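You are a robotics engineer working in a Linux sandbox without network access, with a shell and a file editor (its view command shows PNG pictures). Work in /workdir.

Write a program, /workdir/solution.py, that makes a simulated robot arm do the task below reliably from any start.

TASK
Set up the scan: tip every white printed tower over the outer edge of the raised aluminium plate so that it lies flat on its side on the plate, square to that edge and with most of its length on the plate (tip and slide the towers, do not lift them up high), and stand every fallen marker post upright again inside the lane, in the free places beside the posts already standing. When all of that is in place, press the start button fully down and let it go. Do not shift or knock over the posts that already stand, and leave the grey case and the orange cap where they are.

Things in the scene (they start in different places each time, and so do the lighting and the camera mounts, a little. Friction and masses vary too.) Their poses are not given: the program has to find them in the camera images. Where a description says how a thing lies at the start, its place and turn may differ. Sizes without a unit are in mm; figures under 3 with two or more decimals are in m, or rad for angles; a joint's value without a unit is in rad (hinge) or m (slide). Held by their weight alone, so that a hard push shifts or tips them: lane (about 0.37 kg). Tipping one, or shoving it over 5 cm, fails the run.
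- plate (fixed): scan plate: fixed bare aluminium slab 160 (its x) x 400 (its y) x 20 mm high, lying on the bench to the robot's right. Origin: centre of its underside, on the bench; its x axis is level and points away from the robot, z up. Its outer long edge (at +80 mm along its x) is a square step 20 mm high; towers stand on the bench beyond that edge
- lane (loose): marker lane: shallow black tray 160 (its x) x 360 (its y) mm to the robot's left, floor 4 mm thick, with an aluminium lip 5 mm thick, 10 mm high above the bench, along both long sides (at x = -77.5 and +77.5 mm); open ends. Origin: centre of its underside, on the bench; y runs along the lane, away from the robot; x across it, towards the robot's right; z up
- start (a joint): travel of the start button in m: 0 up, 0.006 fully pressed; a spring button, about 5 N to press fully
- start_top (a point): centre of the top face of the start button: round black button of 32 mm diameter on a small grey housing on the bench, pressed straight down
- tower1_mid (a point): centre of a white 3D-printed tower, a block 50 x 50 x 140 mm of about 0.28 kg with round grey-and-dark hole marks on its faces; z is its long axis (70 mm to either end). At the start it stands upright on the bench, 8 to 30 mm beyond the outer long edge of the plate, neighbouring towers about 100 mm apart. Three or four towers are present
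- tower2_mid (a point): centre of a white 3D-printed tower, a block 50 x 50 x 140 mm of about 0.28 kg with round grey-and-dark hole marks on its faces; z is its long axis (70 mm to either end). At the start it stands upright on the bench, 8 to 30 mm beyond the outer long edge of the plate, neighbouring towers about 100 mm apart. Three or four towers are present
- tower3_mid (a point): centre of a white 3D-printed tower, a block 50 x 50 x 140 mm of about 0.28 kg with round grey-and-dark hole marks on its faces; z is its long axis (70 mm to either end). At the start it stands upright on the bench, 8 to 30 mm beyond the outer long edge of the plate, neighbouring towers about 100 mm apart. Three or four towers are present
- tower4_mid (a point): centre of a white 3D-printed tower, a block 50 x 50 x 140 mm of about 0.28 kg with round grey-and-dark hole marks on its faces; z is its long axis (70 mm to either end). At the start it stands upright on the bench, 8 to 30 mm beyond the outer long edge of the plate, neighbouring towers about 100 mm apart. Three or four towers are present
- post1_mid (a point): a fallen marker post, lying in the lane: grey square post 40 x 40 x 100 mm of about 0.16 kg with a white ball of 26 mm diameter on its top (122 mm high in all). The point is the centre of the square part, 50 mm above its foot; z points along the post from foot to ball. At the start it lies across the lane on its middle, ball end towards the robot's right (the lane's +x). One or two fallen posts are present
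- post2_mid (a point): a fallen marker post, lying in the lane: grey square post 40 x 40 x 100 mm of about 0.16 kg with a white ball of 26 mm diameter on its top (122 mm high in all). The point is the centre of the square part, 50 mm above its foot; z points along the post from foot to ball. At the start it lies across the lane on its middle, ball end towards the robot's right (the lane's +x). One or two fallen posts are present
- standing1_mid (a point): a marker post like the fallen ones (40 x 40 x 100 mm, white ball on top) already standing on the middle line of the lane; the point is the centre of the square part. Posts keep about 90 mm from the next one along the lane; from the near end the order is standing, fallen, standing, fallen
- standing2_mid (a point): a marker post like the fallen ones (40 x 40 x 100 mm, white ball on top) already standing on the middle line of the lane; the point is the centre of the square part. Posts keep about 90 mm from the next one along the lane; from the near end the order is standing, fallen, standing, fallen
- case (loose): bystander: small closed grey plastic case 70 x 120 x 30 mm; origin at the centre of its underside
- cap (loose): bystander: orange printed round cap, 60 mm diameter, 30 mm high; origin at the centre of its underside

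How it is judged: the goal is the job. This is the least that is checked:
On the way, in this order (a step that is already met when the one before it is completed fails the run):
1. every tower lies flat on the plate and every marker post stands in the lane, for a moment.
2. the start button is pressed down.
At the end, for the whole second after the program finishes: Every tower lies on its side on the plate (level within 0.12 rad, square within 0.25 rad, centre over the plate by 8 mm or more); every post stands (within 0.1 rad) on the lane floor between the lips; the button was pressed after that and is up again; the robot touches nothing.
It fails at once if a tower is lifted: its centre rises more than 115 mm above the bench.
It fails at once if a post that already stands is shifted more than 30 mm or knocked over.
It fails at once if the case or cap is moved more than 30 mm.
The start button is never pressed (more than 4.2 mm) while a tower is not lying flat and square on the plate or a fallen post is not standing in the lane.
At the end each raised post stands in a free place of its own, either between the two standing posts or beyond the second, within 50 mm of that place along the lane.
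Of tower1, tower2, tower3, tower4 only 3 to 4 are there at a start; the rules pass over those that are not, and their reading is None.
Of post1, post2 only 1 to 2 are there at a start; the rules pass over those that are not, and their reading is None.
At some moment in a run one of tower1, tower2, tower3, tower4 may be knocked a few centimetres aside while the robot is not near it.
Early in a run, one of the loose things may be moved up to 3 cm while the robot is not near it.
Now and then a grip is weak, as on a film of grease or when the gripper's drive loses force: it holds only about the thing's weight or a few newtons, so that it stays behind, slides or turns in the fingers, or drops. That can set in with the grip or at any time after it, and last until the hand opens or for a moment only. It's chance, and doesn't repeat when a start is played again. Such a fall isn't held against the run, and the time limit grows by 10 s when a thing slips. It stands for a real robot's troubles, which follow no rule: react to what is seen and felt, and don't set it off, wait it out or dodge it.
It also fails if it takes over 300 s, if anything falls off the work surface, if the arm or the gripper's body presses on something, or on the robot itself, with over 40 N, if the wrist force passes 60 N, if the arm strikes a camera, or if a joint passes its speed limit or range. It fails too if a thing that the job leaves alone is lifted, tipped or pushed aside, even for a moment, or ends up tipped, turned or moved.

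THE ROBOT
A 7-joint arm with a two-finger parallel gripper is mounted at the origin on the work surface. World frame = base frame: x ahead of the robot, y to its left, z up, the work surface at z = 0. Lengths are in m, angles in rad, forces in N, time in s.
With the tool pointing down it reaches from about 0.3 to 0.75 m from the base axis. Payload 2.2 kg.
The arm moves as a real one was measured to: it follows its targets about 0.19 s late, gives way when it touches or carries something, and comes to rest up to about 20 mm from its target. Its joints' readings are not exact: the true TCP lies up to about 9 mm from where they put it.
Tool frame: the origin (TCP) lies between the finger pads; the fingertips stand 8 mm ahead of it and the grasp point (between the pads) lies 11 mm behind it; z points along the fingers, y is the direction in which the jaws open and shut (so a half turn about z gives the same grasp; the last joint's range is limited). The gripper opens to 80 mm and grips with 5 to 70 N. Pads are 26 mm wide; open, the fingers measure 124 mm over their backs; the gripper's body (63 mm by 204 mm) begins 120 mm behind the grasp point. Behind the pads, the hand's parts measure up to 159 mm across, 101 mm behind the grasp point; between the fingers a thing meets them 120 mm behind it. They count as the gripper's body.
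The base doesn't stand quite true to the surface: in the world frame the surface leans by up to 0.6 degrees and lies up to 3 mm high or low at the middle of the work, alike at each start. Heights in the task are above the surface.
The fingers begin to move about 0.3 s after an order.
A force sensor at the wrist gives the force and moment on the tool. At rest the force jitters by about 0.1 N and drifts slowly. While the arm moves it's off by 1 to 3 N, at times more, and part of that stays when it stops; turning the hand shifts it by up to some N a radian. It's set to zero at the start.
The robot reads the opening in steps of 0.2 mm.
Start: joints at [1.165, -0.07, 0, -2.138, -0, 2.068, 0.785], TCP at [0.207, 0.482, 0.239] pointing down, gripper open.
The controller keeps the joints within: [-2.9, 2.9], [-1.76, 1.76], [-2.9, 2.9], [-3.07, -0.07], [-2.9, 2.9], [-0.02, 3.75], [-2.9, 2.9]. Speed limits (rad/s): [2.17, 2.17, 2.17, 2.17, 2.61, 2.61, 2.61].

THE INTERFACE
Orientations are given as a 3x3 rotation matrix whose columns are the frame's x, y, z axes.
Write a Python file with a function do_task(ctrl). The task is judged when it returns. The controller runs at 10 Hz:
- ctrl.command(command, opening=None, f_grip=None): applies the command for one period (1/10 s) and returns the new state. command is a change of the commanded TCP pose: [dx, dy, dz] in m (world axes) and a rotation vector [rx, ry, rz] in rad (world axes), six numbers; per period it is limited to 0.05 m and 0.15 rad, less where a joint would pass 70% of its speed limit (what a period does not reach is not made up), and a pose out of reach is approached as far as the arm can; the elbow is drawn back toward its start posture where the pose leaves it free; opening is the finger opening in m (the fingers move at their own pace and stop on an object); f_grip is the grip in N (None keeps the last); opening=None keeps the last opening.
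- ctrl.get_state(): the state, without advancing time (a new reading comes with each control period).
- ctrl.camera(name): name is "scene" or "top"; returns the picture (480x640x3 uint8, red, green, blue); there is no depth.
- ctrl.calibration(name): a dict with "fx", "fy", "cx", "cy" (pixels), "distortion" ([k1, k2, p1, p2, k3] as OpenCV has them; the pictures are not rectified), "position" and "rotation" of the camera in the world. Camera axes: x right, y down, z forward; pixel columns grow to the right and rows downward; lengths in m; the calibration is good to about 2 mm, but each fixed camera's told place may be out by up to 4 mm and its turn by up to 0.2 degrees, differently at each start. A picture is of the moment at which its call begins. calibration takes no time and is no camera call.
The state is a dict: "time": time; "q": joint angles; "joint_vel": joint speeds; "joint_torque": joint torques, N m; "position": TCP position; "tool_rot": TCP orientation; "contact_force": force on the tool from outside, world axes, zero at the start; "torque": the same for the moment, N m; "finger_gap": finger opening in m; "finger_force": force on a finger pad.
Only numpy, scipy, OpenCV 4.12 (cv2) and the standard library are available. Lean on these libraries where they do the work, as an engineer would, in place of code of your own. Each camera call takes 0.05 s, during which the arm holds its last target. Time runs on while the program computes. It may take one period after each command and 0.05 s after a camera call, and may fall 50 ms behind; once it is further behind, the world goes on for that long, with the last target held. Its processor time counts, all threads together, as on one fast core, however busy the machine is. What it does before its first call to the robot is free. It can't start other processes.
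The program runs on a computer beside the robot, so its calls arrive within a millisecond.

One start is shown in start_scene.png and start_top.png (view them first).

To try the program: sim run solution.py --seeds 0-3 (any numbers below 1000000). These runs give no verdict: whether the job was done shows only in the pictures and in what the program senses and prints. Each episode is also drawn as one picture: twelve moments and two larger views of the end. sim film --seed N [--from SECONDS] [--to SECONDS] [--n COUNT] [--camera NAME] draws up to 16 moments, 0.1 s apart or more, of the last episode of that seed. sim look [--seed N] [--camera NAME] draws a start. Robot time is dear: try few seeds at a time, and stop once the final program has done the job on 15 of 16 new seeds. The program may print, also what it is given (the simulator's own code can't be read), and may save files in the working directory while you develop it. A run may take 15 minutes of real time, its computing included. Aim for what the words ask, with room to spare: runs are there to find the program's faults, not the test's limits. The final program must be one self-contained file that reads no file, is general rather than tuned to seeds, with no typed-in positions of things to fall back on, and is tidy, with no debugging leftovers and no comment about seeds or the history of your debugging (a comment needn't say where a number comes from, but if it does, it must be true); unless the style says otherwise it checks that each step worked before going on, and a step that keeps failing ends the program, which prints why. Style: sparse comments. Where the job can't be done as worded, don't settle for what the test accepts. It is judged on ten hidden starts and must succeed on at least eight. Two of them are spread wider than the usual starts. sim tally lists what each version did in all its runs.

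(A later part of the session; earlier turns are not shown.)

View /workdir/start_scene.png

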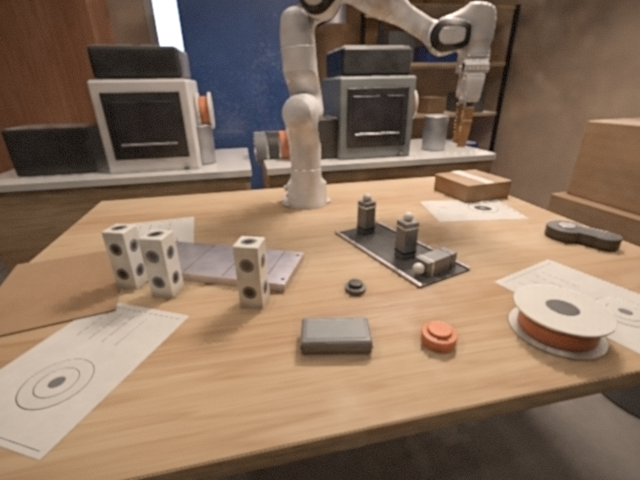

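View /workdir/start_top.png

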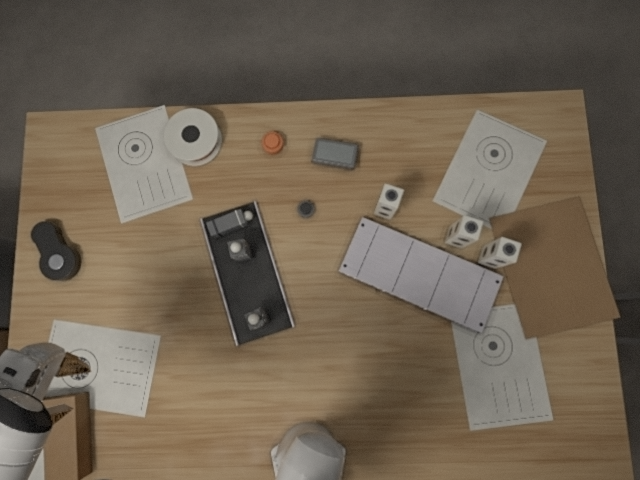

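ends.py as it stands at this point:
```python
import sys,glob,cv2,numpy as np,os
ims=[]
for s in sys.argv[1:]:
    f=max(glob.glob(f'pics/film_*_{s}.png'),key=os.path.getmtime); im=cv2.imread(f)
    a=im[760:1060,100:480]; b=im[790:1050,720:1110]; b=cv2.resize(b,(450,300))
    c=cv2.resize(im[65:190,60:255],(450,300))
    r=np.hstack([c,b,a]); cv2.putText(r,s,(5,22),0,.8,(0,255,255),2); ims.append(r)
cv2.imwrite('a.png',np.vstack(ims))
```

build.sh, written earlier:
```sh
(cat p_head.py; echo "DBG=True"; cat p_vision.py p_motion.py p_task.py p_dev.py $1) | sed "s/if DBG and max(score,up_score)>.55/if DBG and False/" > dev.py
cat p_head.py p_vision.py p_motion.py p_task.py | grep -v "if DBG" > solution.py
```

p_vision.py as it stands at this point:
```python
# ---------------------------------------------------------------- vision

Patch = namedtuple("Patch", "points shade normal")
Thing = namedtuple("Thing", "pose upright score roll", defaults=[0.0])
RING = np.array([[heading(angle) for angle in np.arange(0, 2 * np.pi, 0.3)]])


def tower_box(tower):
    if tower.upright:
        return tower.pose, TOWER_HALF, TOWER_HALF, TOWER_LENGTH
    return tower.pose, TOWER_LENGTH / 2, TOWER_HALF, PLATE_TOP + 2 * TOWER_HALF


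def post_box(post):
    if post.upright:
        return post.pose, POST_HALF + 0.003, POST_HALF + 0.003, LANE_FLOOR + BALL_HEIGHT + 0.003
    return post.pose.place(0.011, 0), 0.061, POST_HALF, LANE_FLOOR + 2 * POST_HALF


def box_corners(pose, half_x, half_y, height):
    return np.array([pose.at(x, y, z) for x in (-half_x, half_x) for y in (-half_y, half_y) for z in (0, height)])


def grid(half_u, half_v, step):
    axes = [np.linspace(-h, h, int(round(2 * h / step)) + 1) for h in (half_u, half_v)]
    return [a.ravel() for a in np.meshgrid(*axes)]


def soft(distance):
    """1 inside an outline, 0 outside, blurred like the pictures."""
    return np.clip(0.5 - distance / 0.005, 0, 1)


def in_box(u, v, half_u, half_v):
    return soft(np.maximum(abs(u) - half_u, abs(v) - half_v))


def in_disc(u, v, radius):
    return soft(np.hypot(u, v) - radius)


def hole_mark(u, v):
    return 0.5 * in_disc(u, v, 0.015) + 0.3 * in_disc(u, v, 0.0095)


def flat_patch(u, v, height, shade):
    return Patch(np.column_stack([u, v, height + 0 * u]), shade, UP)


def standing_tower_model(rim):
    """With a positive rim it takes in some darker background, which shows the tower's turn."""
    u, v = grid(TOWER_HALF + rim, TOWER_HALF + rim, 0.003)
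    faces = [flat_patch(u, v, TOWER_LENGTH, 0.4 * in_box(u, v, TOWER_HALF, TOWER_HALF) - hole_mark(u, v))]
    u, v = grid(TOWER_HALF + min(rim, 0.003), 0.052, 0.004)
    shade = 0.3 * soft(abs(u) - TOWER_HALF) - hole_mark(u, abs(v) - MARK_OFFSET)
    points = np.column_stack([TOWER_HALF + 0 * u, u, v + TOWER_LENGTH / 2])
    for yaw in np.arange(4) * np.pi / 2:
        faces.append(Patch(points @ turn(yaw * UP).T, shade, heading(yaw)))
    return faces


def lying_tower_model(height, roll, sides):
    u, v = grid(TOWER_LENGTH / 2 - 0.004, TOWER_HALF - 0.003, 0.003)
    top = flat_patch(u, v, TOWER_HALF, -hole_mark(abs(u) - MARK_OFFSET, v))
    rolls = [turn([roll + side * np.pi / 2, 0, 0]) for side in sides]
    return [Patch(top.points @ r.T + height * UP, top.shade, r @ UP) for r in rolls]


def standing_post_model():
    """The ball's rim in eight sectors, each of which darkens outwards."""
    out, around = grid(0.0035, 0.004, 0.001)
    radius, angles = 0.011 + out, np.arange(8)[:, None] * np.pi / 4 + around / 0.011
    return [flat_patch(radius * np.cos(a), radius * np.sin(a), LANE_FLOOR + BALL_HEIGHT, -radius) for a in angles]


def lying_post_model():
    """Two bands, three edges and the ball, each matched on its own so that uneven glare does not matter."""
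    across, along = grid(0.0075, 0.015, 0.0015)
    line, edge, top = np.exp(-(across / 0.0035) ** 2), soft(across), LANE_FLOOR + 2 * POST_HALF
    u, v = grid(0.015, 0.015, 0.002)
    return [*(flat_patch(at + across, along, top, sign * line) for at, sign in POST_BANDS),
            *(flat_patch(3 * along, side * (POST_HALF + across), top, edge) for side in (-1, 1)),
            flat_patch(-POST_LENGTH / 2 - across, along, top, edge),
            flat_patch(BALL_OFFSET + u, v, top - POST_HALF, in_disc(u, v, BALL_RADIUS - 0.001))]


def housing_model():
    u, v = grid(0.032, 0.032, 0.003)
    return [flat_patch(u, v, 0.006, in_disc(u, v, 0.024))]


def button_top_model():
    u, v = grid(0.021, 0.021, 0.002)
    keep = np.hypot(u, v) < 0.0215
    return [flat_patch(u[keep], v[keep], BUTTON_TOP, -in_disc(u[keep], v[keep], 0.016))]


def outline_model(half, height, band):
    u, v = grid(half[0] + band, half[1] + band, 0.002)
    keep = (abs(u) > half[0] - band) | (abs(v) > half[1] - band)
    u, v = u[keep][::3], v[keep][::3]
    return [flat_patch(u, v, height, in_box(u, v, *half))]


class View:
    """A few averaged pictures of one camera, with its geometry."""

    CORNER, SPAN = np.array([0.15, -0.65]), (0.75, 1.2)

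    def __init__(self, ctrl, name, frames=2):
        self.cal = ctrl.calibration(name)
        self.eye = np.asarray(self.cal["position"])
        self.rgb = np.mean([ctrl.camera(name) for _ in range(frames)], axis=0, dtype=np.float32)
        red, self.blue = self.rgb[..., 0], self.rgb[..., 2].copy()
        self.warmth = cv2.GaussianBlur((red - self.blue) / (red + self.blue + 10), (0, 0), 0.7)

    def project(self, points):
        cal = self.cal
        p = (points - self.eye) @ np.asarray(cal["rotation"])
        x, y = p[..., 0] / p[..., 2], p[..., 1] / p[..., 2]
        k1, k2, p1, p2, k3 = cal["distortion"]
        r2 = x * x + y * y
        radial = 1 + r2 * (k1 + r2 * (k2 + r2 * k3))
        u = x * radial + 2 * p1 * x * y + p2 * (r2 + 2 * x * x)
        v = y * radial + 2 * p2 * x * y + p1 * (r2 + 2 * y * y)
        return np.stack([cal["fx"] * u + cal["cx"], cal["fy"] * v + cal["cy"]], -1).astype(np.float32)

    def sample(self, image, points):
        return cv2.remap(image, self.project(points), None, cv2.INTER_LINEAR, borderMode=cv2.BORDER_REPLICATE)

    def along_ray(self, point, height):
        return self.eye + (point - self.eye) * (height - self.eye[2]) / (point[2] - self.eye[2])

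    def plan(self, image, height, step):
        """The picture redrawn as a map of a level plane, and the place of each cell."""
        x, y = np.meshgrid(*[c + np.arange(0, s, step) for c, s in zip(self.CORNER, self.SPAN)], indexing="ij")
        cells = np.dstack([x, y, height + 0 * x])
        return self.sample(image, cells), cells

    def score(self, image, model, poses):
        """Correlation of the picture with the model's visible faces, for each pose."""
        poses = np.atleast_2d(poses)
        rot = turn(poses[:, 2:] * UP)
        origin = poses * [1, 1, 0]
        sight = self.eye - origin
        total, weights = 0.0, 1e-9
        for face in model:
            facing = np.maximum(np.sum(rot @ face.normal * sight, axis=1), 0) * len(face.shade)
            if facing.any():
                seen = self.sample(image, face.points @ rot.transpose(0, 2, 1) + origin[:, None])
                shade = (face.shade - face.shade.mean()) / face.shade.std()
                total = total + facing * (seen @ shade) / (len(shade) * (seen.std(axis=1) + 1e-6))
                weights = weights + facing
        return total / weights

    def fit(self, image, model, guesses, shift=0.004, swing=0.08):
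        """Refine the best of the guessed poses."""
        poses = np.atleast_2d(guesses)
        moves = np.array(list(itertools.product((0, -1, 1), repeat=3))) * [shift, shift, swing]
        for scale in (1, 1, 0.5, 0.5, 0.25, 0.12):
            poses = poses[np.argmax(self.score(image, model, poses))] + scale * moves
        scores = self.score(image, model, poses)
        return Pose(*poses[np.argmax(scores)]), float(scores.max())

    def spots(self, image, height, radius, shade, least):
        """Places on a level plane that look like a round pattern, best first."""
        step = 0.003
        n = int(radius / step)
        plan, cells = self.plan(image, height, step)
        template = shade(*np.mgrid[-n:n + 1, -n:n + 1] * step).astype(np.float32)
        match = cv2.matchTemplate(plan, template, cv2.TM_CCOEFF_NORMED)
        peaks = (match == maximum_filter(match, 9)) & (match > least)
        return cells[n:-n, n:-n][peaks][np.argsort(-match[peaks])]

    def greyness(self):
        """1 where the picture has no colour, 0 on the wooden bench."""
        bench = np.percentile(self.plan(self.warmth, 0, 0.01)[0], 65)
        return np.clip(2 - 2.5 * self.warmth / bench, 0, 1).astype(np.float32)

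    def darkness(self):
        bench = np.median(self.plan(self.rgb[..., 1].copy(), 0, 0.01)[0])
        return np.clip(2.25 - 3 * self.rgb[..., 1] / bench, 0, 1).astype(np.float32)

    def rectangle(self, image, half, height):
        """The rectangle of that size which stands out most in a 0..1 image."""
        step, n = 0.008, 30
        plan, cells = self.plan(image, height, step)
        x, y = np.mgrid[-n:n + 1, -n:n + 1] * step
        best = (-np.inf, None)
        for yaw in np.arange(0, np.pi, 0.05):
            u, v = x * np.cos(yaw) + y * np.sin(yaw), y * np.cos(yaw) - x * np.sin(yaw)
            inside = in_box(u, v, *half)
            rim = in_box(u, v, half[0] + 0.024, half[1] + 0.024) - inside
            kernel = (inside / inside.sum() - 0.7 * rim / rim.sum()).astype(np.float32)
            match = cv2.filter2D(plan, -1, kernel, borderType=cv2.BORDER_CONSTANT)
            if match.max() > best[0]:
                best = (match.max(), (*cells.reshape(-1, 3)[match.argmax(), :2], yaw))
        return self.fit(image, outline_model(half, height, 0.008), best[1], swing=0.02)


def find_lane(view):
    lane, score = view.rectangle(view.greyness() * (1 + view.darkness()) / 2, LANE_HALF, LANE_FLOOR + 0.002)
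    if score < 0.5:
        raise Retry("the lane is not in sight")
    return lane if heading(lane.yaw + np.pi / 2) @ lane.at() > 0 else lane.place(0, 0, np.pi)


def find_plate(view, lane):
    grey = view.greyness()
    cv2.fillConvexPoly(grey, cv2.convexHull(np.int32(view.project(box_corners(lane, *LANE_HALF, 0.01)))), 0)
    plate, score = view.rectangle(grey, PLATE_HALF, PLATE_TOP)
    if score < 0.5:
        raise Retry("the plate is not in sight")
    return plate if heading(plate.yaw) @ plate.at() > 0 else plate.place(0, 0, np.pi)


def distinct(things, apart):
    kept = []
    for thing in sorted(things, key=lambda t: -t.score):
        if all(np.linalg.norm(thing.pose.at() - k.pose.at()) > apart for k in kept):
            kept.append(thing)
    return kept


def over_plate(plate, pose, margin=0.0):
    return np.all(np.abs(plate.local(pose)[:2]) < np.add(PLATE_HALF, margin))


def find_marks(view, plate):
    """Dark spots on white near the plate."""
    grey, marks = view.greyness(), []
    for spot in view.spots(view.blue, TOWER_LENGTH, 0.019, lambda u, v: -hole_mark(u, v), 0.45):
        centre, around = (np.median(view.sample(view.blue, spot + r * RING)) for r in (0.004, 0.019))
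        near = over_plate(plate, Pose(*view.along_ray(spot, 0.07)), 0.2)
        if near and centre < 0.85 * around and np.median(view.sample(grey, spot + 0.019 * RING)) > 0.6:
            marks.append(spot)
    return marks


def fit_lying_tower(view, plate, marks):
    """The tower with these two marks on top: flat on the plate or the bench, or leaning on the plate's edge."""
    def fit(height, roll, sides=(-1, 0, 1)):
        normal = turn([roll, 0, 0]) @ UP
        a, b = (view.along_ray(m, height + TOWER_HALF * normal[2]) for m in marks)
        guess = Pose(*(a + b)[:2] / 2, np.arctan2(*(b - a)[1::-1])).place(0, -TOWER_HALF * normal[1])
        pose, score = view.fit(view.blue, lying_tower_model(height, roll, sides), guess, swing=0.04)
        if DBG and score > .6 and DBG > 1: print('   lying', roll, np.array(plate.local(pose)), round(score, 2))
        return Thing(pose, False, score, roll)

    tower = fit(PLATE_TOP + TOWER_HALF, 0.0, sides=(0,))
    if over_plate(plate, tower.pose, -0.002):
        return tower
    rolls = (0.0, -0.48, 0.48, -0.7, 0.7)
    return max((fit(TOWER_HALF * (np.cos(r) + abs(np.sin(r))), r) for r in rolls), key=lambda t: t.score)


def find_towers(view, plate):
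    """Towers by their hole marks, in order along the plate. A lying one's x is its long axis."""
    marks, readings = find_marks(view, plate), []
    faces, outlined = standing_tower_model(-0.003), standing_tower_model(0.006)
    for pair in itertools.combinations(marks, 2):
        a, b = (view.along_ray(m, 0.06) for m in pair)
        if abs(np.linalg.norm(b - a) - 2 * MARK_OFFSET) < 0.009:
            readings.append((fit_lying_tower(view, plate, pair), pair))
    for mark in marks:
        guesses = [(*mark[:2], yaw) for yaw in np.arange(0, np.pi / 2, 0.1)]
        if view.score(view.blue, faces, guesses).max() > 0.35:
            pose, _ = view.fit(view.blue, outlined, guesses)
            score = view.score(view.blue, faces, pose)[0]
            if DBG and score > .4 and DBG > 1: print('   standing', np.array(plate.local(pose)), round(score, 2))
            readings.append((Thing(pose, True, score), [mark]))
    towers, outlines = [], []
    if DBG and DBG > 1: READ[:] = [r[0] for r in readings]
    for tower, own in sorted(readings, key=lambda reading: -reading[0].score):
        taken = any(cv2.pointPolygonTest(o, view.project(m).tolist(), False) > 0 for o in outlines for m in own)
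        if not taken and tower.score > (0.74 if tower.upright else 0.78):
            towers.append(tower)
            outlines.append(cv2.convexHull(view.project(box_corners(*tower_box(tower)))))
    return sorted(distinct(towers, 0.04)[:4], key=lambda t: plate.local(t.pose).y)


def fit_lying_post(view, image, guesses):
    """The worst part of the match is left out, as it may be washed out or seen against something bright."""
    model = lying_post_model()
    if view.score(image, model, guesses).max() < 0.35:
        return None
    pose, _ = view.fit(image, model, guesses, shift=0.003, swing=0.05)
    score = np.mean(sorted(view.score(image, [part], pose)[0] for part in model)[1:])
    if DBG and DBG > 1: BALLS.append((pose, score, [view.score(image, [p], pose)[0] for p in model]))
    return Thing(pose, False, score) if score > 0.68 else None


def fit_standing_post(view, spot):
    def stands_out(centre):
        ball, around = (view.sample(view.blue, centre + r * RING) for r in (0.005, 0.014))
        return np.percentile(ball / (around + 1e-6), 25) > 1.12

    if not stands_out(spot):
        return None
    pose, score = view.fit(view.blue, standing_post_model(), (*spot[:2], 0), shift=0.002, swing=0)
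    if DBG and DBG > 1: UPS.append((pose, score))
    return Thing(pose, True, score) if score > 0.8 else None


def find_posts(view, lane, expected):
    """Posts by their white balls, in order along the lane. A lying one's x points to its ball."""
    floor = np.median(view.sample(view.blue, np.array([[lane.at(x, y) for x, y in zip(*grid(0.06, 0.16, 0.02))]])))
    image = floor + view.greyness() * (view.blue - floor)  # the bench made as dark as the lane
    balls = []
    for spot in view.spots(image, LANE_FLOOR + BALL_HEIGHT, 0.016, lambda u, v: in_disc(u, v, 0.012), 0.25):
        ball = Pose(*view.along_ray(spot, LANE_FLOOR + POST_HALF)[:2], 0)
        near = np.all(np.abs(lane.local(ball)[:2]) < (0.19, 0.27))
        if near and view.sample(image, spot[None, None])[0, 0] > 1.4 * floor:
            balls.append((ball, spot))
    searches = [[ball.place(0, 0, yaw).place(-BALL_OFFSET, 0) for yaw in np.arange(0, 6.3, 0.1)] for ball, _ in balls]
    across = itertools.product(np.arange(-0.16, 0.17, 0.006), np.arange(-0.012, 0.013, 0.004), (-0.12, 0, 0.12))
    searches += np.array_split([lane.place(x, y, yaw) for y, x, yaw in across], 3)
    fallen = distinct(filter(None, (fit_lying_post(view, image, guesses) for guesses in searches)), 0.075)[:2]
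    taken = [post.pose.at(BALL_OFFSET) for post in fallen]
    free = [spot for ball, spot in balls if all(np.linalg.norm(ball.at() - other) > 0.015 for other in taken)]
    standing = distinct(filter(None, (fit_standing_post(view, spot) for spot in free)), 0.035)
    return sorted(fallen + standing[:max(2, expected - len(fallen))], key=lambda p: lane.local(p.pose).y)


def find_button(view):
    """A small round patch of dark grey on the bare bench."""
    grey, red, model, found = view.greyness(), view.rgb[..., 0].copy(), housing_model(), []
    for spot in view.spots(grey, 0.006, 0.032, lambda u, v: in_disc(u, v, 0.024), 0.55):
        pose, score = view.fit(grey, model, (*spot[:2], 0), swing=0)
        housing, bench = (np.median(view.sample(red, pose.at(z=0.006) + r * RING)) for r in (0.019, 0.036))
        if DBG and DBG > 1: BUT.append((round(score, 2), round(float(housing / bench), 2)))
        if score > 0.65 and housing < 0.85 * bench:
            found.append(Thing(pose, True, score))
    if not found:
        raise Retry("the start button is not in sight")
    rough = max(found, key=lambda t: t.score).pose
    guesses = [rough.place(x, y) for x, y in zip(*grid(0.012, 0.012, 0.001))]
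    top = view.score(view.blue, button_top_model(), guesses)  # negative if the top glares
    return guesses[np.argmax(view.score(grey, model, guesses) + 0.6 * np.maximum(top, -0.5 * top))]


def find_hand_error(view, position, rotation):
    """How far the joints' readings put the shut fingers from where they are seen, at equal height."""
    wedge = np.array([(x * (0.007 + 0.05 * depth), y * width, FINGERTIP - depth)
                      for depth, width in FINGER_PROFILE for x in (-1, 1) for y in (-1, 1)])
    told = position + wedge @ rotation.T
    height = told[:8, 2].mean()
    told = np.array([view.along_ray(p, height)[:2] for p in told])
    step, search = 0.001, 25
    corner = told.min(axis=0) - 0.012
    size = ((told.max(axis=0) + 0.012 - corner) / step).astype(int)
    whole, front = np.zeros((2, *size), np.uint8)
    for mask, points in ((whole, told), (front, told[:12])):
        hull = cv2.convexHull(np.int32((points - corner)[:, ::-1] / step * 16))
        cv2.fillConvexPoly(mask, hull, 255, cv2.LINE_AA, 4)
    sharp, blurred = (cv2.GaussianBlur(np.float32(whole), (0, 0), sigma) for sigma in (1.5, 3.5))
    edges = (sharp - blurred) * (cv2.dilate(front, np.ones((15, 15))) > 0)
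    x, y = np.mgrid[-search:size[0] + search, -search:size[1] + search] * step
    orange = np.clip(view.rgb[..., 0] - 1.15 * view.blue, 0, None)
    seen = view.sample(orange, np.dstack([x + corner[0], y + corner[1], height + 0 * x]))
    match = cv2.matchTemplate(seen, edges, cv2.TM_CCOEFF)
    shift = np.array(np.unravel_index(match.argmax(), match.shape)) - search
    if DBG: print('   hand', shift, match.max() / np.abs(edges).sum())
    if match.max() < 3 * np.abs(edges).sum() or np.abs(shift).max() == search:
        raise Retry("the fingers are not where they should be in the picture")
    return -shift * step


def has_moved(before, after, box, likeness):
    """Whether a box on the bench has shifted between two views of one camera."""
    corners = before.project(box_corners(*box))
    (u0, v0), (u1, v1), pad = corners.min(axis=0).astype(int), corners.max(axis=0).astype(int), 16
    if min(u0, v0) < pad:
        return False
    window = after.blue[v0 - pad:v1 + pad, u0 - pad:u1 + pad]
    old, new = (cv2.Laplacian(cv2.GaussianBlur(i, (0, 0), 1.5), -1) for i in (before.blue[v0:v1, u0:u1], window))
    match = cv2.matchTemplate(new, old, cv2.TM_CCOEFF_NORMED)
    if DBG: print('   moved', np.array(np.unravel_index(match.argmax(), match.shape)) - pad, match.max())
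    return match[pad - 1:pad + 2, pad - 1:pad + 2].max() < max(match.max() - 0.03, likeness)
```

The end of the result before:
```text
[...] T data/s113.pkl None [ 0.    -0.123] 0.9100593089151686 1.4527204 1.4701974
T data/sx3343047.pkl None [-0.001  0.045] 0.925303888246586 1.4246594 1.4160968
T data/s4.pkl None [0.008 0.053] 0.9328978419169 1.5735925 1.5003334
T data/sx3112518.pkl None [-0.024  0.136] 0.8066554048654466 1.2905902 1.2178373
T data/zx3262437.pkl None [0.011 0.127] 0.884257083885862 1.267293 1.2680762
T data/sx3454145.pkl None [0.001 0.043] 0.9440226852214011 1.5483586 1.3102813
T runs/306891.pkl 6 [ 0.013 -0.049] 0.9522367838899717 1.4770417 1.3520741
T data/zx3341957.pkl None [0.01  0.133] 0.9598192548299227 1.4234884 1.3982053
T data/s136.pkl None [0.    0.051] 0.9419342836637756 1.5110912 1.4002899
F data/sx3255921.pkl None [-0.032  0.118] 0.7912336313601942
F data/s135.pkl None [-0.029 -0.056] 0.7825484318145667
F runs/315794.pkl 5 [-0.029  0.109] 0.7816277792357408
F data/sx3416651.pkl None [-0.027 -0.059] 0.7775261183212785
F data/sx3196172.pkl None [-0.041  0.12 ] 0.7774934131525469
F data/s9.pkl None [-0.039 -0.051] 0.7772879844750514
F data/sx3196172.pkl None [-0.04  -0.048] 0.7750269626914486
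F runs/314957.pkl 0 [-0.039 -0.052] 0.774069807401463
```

```bash
cd /workdir && sed -i 's/return Thing(pose, True, score) if score > 0.8 else None/return Thing(pose, True, score) if score > 0.84 else None/' p_vision.py && sh build.sh && awk 'length>120{print FNR": "length}' solution.py; grep -c DBG solution.py; sed -n '/^def fit_lying_post/,/^def find_button/p' solution.py; sim run solution.py --seeds 254,34-37 | grep -v drawn; sim tally | tail -1; python3 ends.py 254 34 35 36 37
```

View /workdir/a.png

```text
0
def fit_lying_post(view, image, guesses):
    """The worst part of the match is left out, as it may be washed out or seen against something bright."""
    model = lying_post_model()
    if view.score(image, model, guesses).max() < 0.35:
        return None
    pose, _ = view.fit(image, model, guesses, shift=0.003, swing=0.05)
    score = np.mean(sorted(view.score(image, [part], pose)[0] for part in model)[1:])
    return Thing(pose, False, score) if score > 0.72 else None


def fit_standing_post(view, spot):
    def stands_out(centre):
        ball, around = (view.sample(view.blue, centre + r * RING) for r in (0.005, 0.014))
        return np.percentile(ball / (around + 1e-6), 25) > 1.12

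    if not stands_out(spot):
        return None
    pose, score = view.fit(view.blue, standing_post_model(), (*spot[:2], 0), shift=0.002, swing=0)
    return Thing(pose, True, score) if score > 0.84 else None


def find_posts(view, lane, expected):
    """Posts by their white balls, in order along the lane. A lying one's x points to its ball."""
    floor = np.median(view.sample(view.blue, np.array([[lane.at(x, y) for x, y in zip(*grid(0.06, 0.16, 0.02))]])))
    image = floor + view.greyness() * (view.blue - floor)  # the bench made as dark as the lane
    balls = []
    for spot in view.spots(image, LANE_FLOOR + BALL_HEIGHT, 0.016, lambda u, v: in_disc(u, v, 0.012), 0.25):
        ball = Pose(*view.along_ray(spot, LANE_FLOOR + POST_HALF)[:2], 0)
        near = np.all(np.abs(lane.local(ball)[:2]) < (0.19, 0.27))
        if near and view.sample(image, spot[None, None])[0, 0] > 1.4 * floor:
            balls.append((ball, spot))
    searches = [[ball.place(0, 0, yaw).place(-BALL_OFFSET, 0) for yaw in np.arange(0, 6.3, 0.1)] for ball, _ in balls]
    across = itertools.product(np.arange(-0.16, 0.17, 0.006), np.arange(-0.012, 0.013, 0.004), (-0.12, 0, 0.12))
    searches += np.array_split([lane.place(x, y, yaw) for y, x, yaw in across], 3)
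    fallen = distinct(filter(None, (fit_lying_post(view, image, guesses) for guesses in searches)), 0.075)[:2]
    taken = [post.pose.at(BALL_OFFSET) for post in fallen]
    free = [spot for ball, spot in balls if all(np.linalg.norm(ball.at() - other) > 0.015 for other in taken)]
    standing = distinct(filter(None, (fit_standing_post(view, spot) for spot in free)), 0.035)
    return sorted(fallen + standing[:max(2, expected - len(fallen))], key=lambda p: lane.local(p.pose).y)


def find_button(view):
seed 254: ran (105.33 s, 3.93 s of it while the program computed)
  peaks (forces smoothed over 0.04 s; joint_speed as a share of its limit): {'wrist_N': 13.76, 'joint_speed': 0.71}
  printed:
      1.2 s: measure hand
     16.3 s: tip tower
     34.8 s: tip tower
     53.9 s: tip tower
     74.0 s: raise post
     92.2 s: press button
    done: the towers lie on the plate, the posts stand, start was pressed
seed 34: ran (127.58 s, 6.88 s of it while the program computed)
  peaks (forces smoothed over 0.04 s; joint_speed as a share of its limit): {'wrist_N': 14.19, 'joint_speed': 0.71}
  printed:
      1.9 s: measure hand
     17.3 s: tip tower
     36.3 s: tip tower
     55.5 s: tip tower
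     75.4 s: tip tower
     95.6 s: raise post
    113.8 s: press button
    done: the towers lie on the plate, the posts stand, start was pressed
seed 35: ran (129.5 s, 6.4 s of it while the program computed)
  peaks (forces smoothed over 0.04 s; joint_speed as a share of its limit): {'wrist_N': 13.78, 'joint_speed': 0.71}
  printed:
      1.5 s: measure hand
     17.0 s: tip tower
     36.5 s: tip tower
     56.3 s: tip tower
     76.1 s: tip tower
     96.9 s: raise post
    115.9 s: press button
    done: the towers lie on the plate, the posts stand, start was pressed
seed 36: ran (164.41 s, 7.81 s of it while the program computed)
  peaks (forces smoothed over 0.04 s; joint_speed as a share of its limit): {'wrist_N': 14.34, 'joint_speed': 0.76}
  printed:
      1.5 s: measure hand
     16.9 s: tip tower
     36.0 s: tip tower
     55.6 s: tip tower
     75.3 s: shift tower
     93.1 s: tip tower
    113.2 s: raise post
    132.1 s: raise post
    150.6 s: press button
    done: the towers lie on the plate, the posts stand, start was pressed
seed 37: ran (104.86 s, 5.46 s of it while the program computed)
  peaks (forces smoothed over 0.04 s; joint_speed as a share of its limit): {'wrist_N': 13.66, 'joint_speed': 0.71}
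  printed:
      1.4 s: measure hand
     16.3 s: tip tower
     34.9 s: tip tower
     53.8 s: tip tower
     73.4 s: raise post
     91.8 s: press button
    done: the towers lie on the plate, the posts stand, start was pressed
5 run
version 19, solution.py as it stands: 5 runs, on seeds 34-37,254; peak wrist force 14 N, highest fall 0 mm, largest shift of a thing to be left alone 0 mm
```

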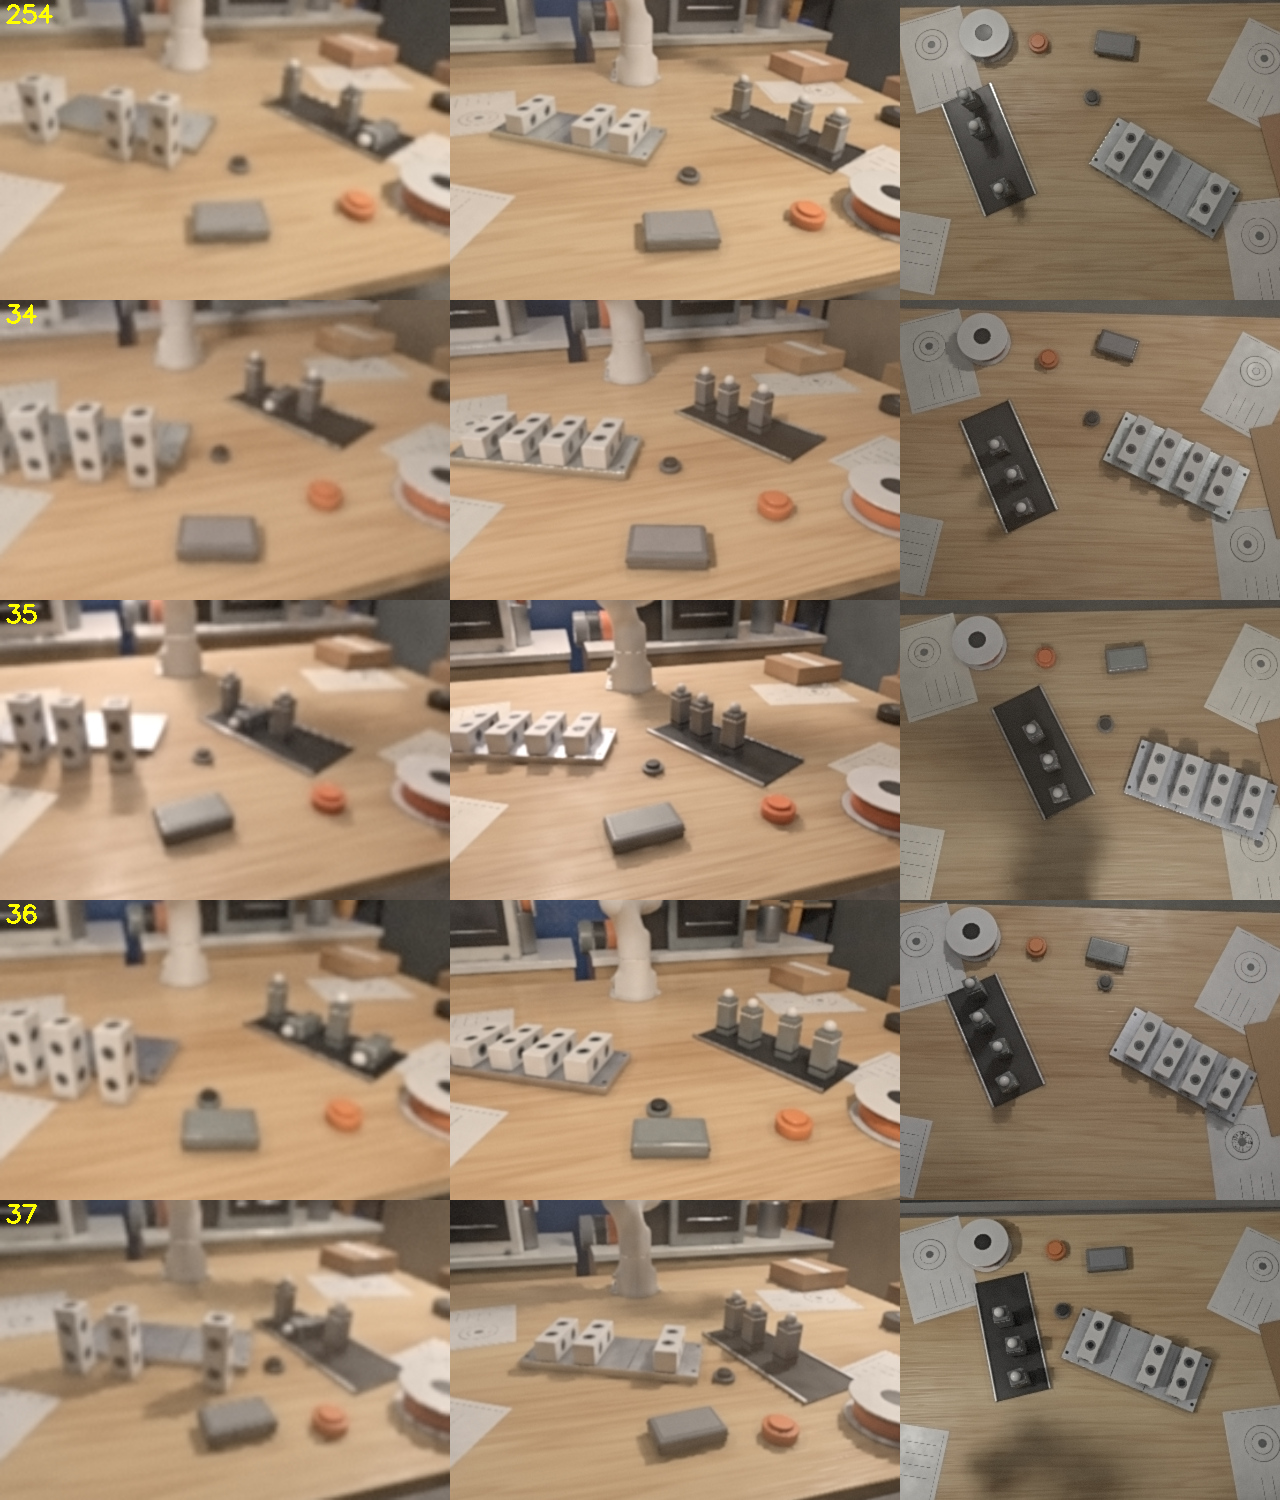

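```bash
cd /workdir && sim run solution.py --seeds 38-41 | grep -v drawn; sim tally | tail -1; python3 ends.py 38 39 40 41
```

View /workdir/a.png

```text
seed 38: ran (106.02 s, 5.42 s of it while the program computed)
  peaks (forces smoothed over 0.04 s; joint_speed as a share of its limit): {'wrist_N': 14.27, 'joint_speed': 0.76}
  printed:
      1.6 s: measure hand
     16.8 s: tip tower
     35.3 s: tip tower
     54.1 s: tip tower
     74.1 s: raise post
     92.5 s: press button
    done: the towers lie on the plate, the posts stand, start was pressed
seed 39: ran (126.52 s, 7.42 s of it while the program computed)
  peaks (forces smoothed over 0.04 s; joint_speed as a share of its limit): {'wrist_N': 14.25, 'joint_speed': 0.71}
  printed:
      1.8 s: measure hand
     17.1 s: tip tower
     36.3 s: tip tower
     56.0 s: tip tower
     76.1 s: raise post
     94.9 s: raise post
    113.5 s: press button
    done: the towers lie on the plate, the posts stand, start was pressed
seed 40: ran (120.92 s, 5.12 s of it while the program computed)
  peaks (forces smoothed over 0.04 s; joint_speed as a share of its limit): {'wrist_N': 14.06, 'joint_speed': 0.71}
  printed:
      1.3 s: measure hand
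     16.1 s: tip tower
     34.7 s: tip tower
     54.4 s: shift tower
     70.8 s: tip tower
     89.6 s: raise post
    107.4 s: press button
    done: the towers lie on the plate, the posts stand, start was pressed
seed 41: ran (124.76 s, 5.76 s of it while the program computed)
  peaks (forces smoothed over 0.04 s; joint_speed as a share of its limit): {'wrist_N': 13.58, 'joint_speed': 0.71}
  printed:
      1.6 s: measure hand
     16.6 s: tip tower
     35.4 s: tip tower
     53.9 s: tip tower
     73.4 s: tip tower
     93.0 s: raise post
    111.5 s: press button
    done: the towers lie on the plate, the posts stand, start was pressed
4 run
version 19, solution.py as it stands: 9 runs, on seeds 34-41,254; peak wrist force 14 N, highest fall 0 mm, largest shift of a thing to be left alone 0 mm
```

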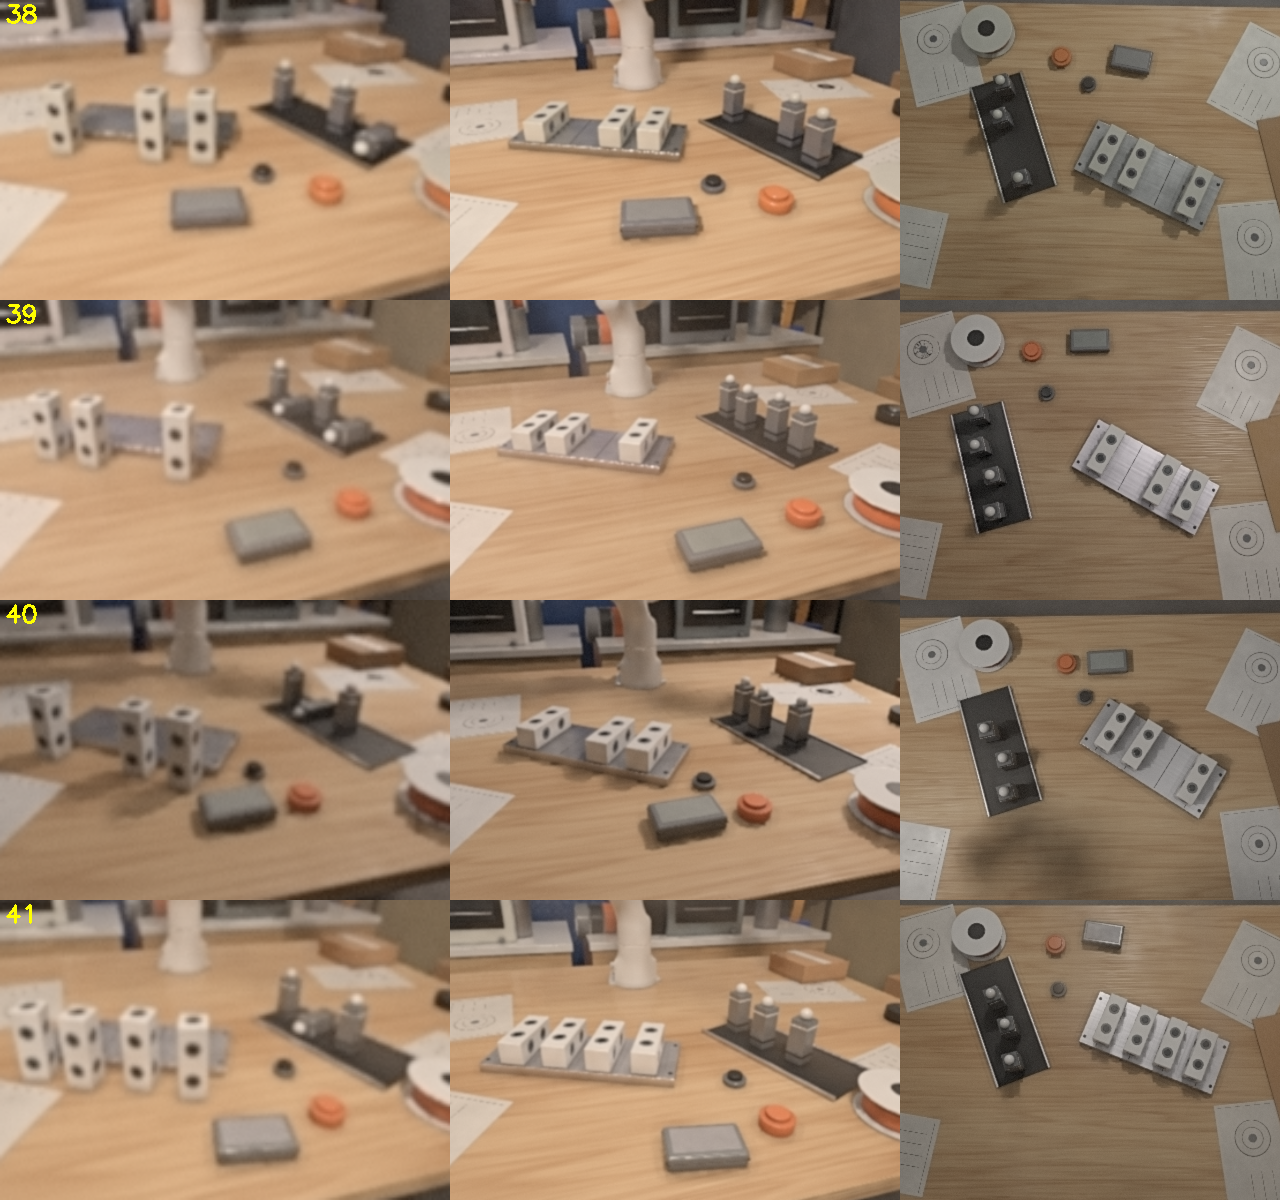

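```bash
cd /workdir && sim run solution.py --seeds 42-45 | grep -v drawn; sim tally | tail -1; python3 ends.py 42 43 44 45
```

View /workdir/a.png

```text
seed 42: ran (148.07 s, 6.88 s of it while the program computed)
  peaks (forces smoothed over 0.04 s; joint_speed as a share of its limit): {'wrist_N': 13.72, 'joint_speed': 0.71}
  printed:
      1.4 s: measure hand
     16.5 s: tip tower
     35.1 s: tip tower
      setback: something was moved while the arm was on its way
     41.0 s: tip tower
     59.8 s: tip tower
     79.5 s: shift tower
     96.3 s: tip tower
    116.0 s: raise post
    134.6 s: press button
    done: the towers lie on the plate, the posts stand, start was pressed
seed 43: ran (179.34 s, 9.04 s of it while the program computed)
  peaks (forces smoothed over 0.04 s; joint_speed as a share of its limit): {'wrist_N': 14.27, 'joint_speed': 0.71}
  printed:
      1.9 s: measure hand
     17.2 s: tip tower
     36.1 s: tip tower
      setback: something was moved while the arm was on its way
     42.4 s: tip tower
     61.5 s: tip tower
     81.3 s: shift tower
     97.7 s: shift tower
    113.0 s: shift tower
    128.5 s: tip tower
    147.4 s: raise post
    165.8 s: press button
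    done: the towers lie on the plate, the posts stand, start was pressed
seed 44: ran (162.3 s, 8.5 s of it while the program computed)
  peaks (forces smoothed over 0.04 s; joint_speed as a share of its limit): {'wrist_N': 13.93, 'joint_speed': 0.77}
  printed:
      1.5 s: measure hand
     17.2 s: tip tower
     36.6 s: tip tower
      setback: the grip was lost
     52.7 s: tip tower
     72.1 s: tip tower
     92.2 s: shift tower
    111.6 s: raise post
    130.1 s: raise post
    148.7 s: press button
    done: the towers lie on the plate, the posts stand, start was pressed
seed 45: ran (144.05 s, 6.05 s of it while the program computed)
  peaks (forces smoothed over 0.04 s; joint_speed as a share of its limit): {'wrist_N': 14.43, 'joint_speed': 0.71}
  printed:
      1.6 s: measure hand
     16.9 s: tip tower
     36.3 s: tip tower
     56.2 s: shift tower
     73.8 s: tip tower
     93.9 s: raise post
    112.2 s: raise post
    130.3 s: press button
    done: the towers lie on the plate, the posts stand, start was pressed
4 run
version 19, solution.py as it stands: 13 runs, on seeds 34-45,254; peak wrist force 14 N, highest fall 2 mm, largest shift of a thing to be left alone 0 mm
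```

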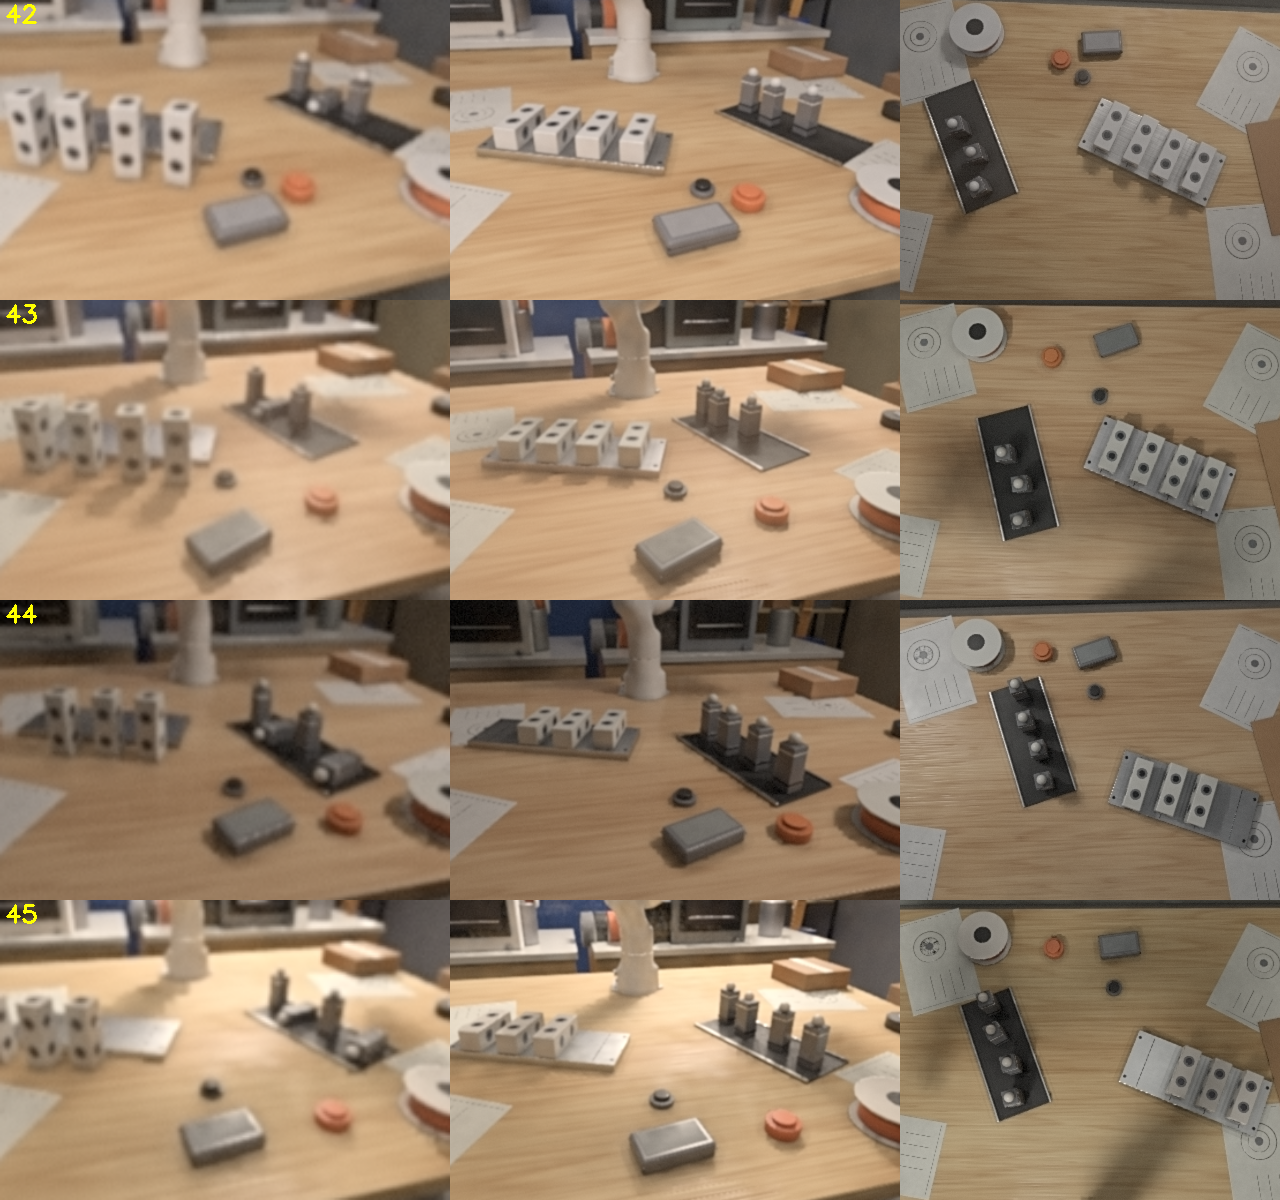

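```bash
cd /workdir && sim run solution.py --seeds 46-49 | grep -v drawn; sim tally | tail -5; python3 ends.py 46 47 48 49; cp $(ls -t pics/film_*_44.png | head -1) b.png
```

View /workdir/a.png

View /workdir/b.png

```text
seed 46: ran (122.53 s, 7.13 s of it while the program computed)
  peaks (forces smoothed over 0.04 s; joint_speed as a share of its limit): {'wrist_N': 14.01, 'joint_speed': 0.71}
  printed:
      1.8 s: measure hand
     16.9 s: tip tower
     35.5 s: tip tower
     54.3 s: tip tower
     74.3 s: shift tower
     91.1 s: raise post
    109.3 s: press button
    done: the towers lie on the plate, the posts stand, start was pressed
seed 47: ran (160.44 s, 7.54 s of it while the program computed)
  peaks (forces smoothed over 0.04 s; joint_speed as a share of its limit): {'wrist_N': 13.27, 'joint_speed': 0.71}
  printed:
      1.5 s: measure hand
     16.4 s: tip tower
     35.2 s: tip tower
     54.2 s: tip tower
     73.1 s: shift tower
     90.6 s: tip tower
    110.0 s: raise post
    128.6 s: raise post
    147.1 s: press button
    done: the towers lie on the plate, the posts stand, start was pressed
seed 48: ran (145.22 s, 7.62 s of it while the program computed)
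  peaks (forces smoothed over 0.04 s; joint_speed as a share of its limit): {'wrist_N': 14.2, 'joint_speed': 0.71}
  printed:
      1.6 s: measure hand
     17.2 s: tip tower
     36.3 s: tip tower
     55.5 s: tip tower
     75.2 s: tip tower
     95.3 s: raise post
    113.7 s: raise post
    131.8 s: press button
    done: the towers lie on the plate, the posts stand, start was pressed
seed 49: ran (128.43 s, 6.53 s of it while the program computed)
  peaks (forces smoothed over 0.04 s; joint_speed as a share of its limit): {'wrist_N': 14.49, 'joint_speed': 0.71}
  printed:
      1.8 s: measure hand
     17.3 s: tip tower
     36.4 s: tip tower
     56.3 s: tip tower
     76.0 s: tip tower
     96.0 s: raise post
    114.6 s: press button
    done: the towers lie on the plate, the posts stand, start was pressed
4 run
version 15, solution.py: 8 runs, on seeds 18-25; peak wrist force 30 N, highest fall 37 mm, largest shift of a thing to be left alone 0 mm
version 16, solution.py: 9 runs, on seeds 23,26-33; peak wrist force 15 N, highest fall 1 mm, largest shift of a thing to be left alone 0 mm
version 17, grab2.py: 100 runs, on seeds 200-299; peak wrist force 0 N, highest fall 0 mm, largest shift of a thing to be left alone 0 mm
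version 18, solution.py: 4 runs, on seeds 29,254,267,269; peak wrist force 15 N, highest fall 0 mm, largest shift of a thing to be left alone 0 mm
version 19, solution.py as it stands: 17 runs, on seeds 34-49,254; peak wrist force 14 N, highest fall 2 mm, largest shift of a thing to be left alone 0 mm
```

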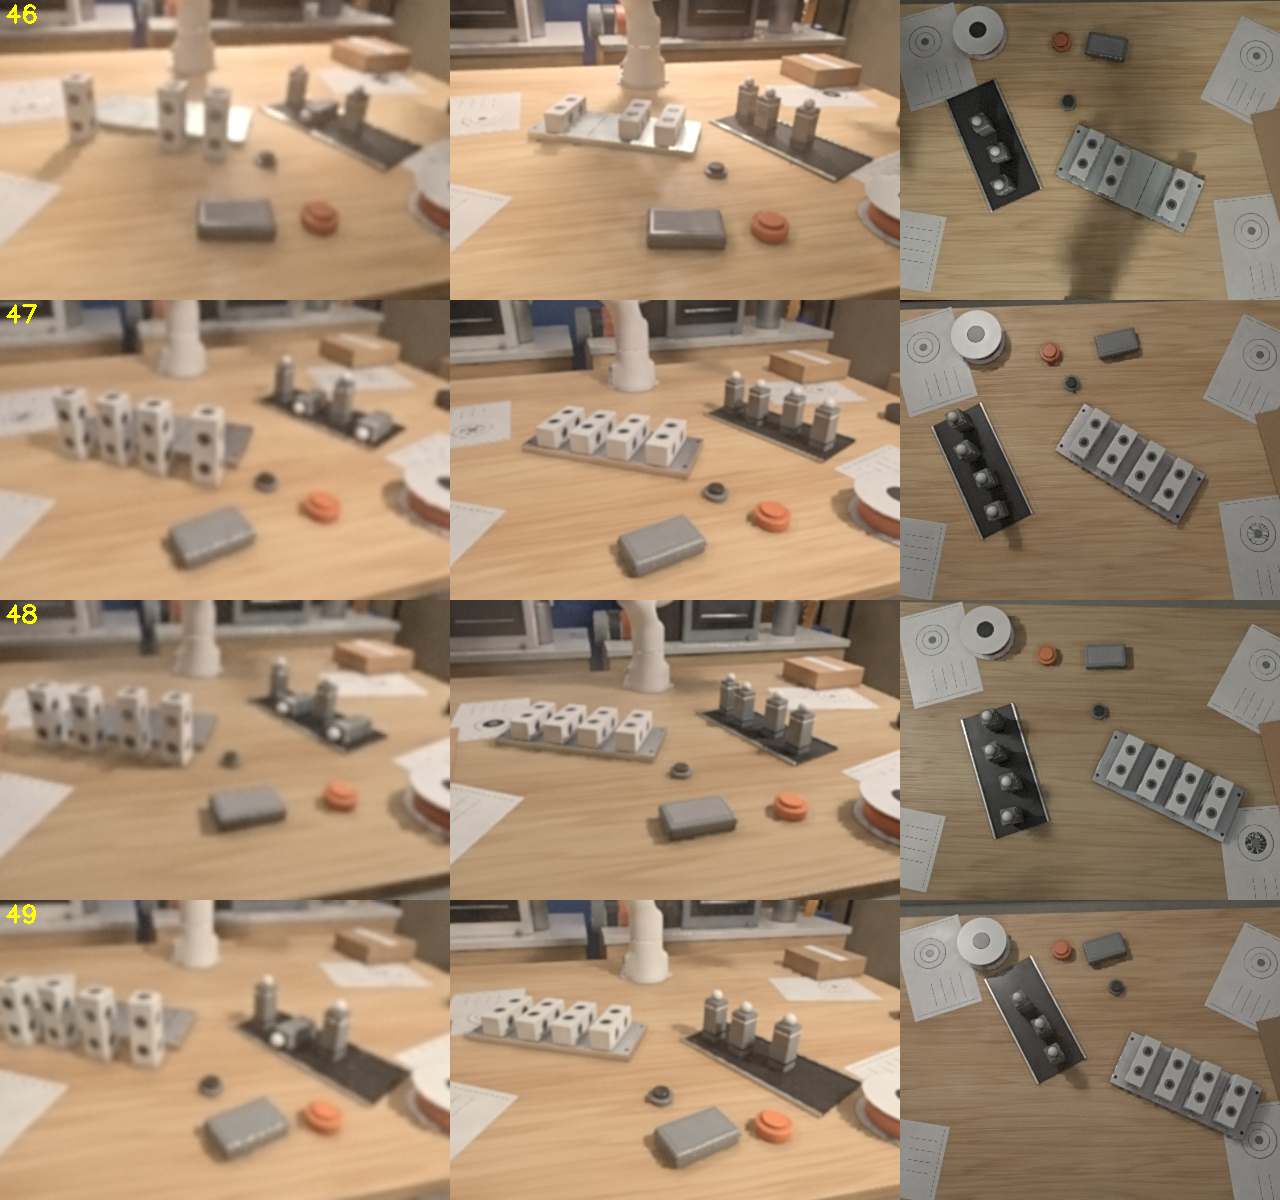

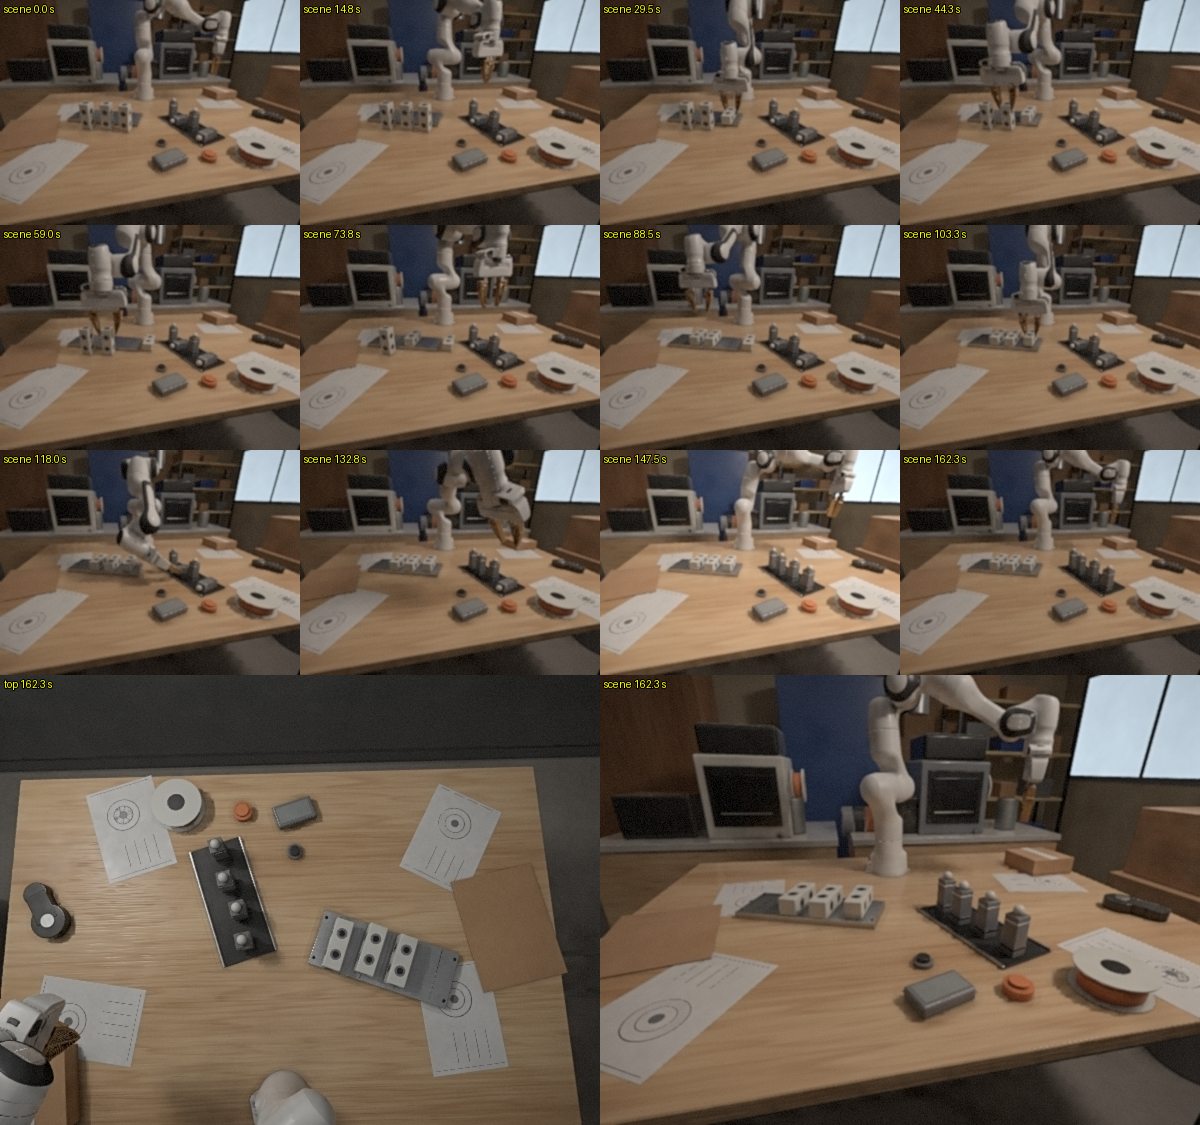

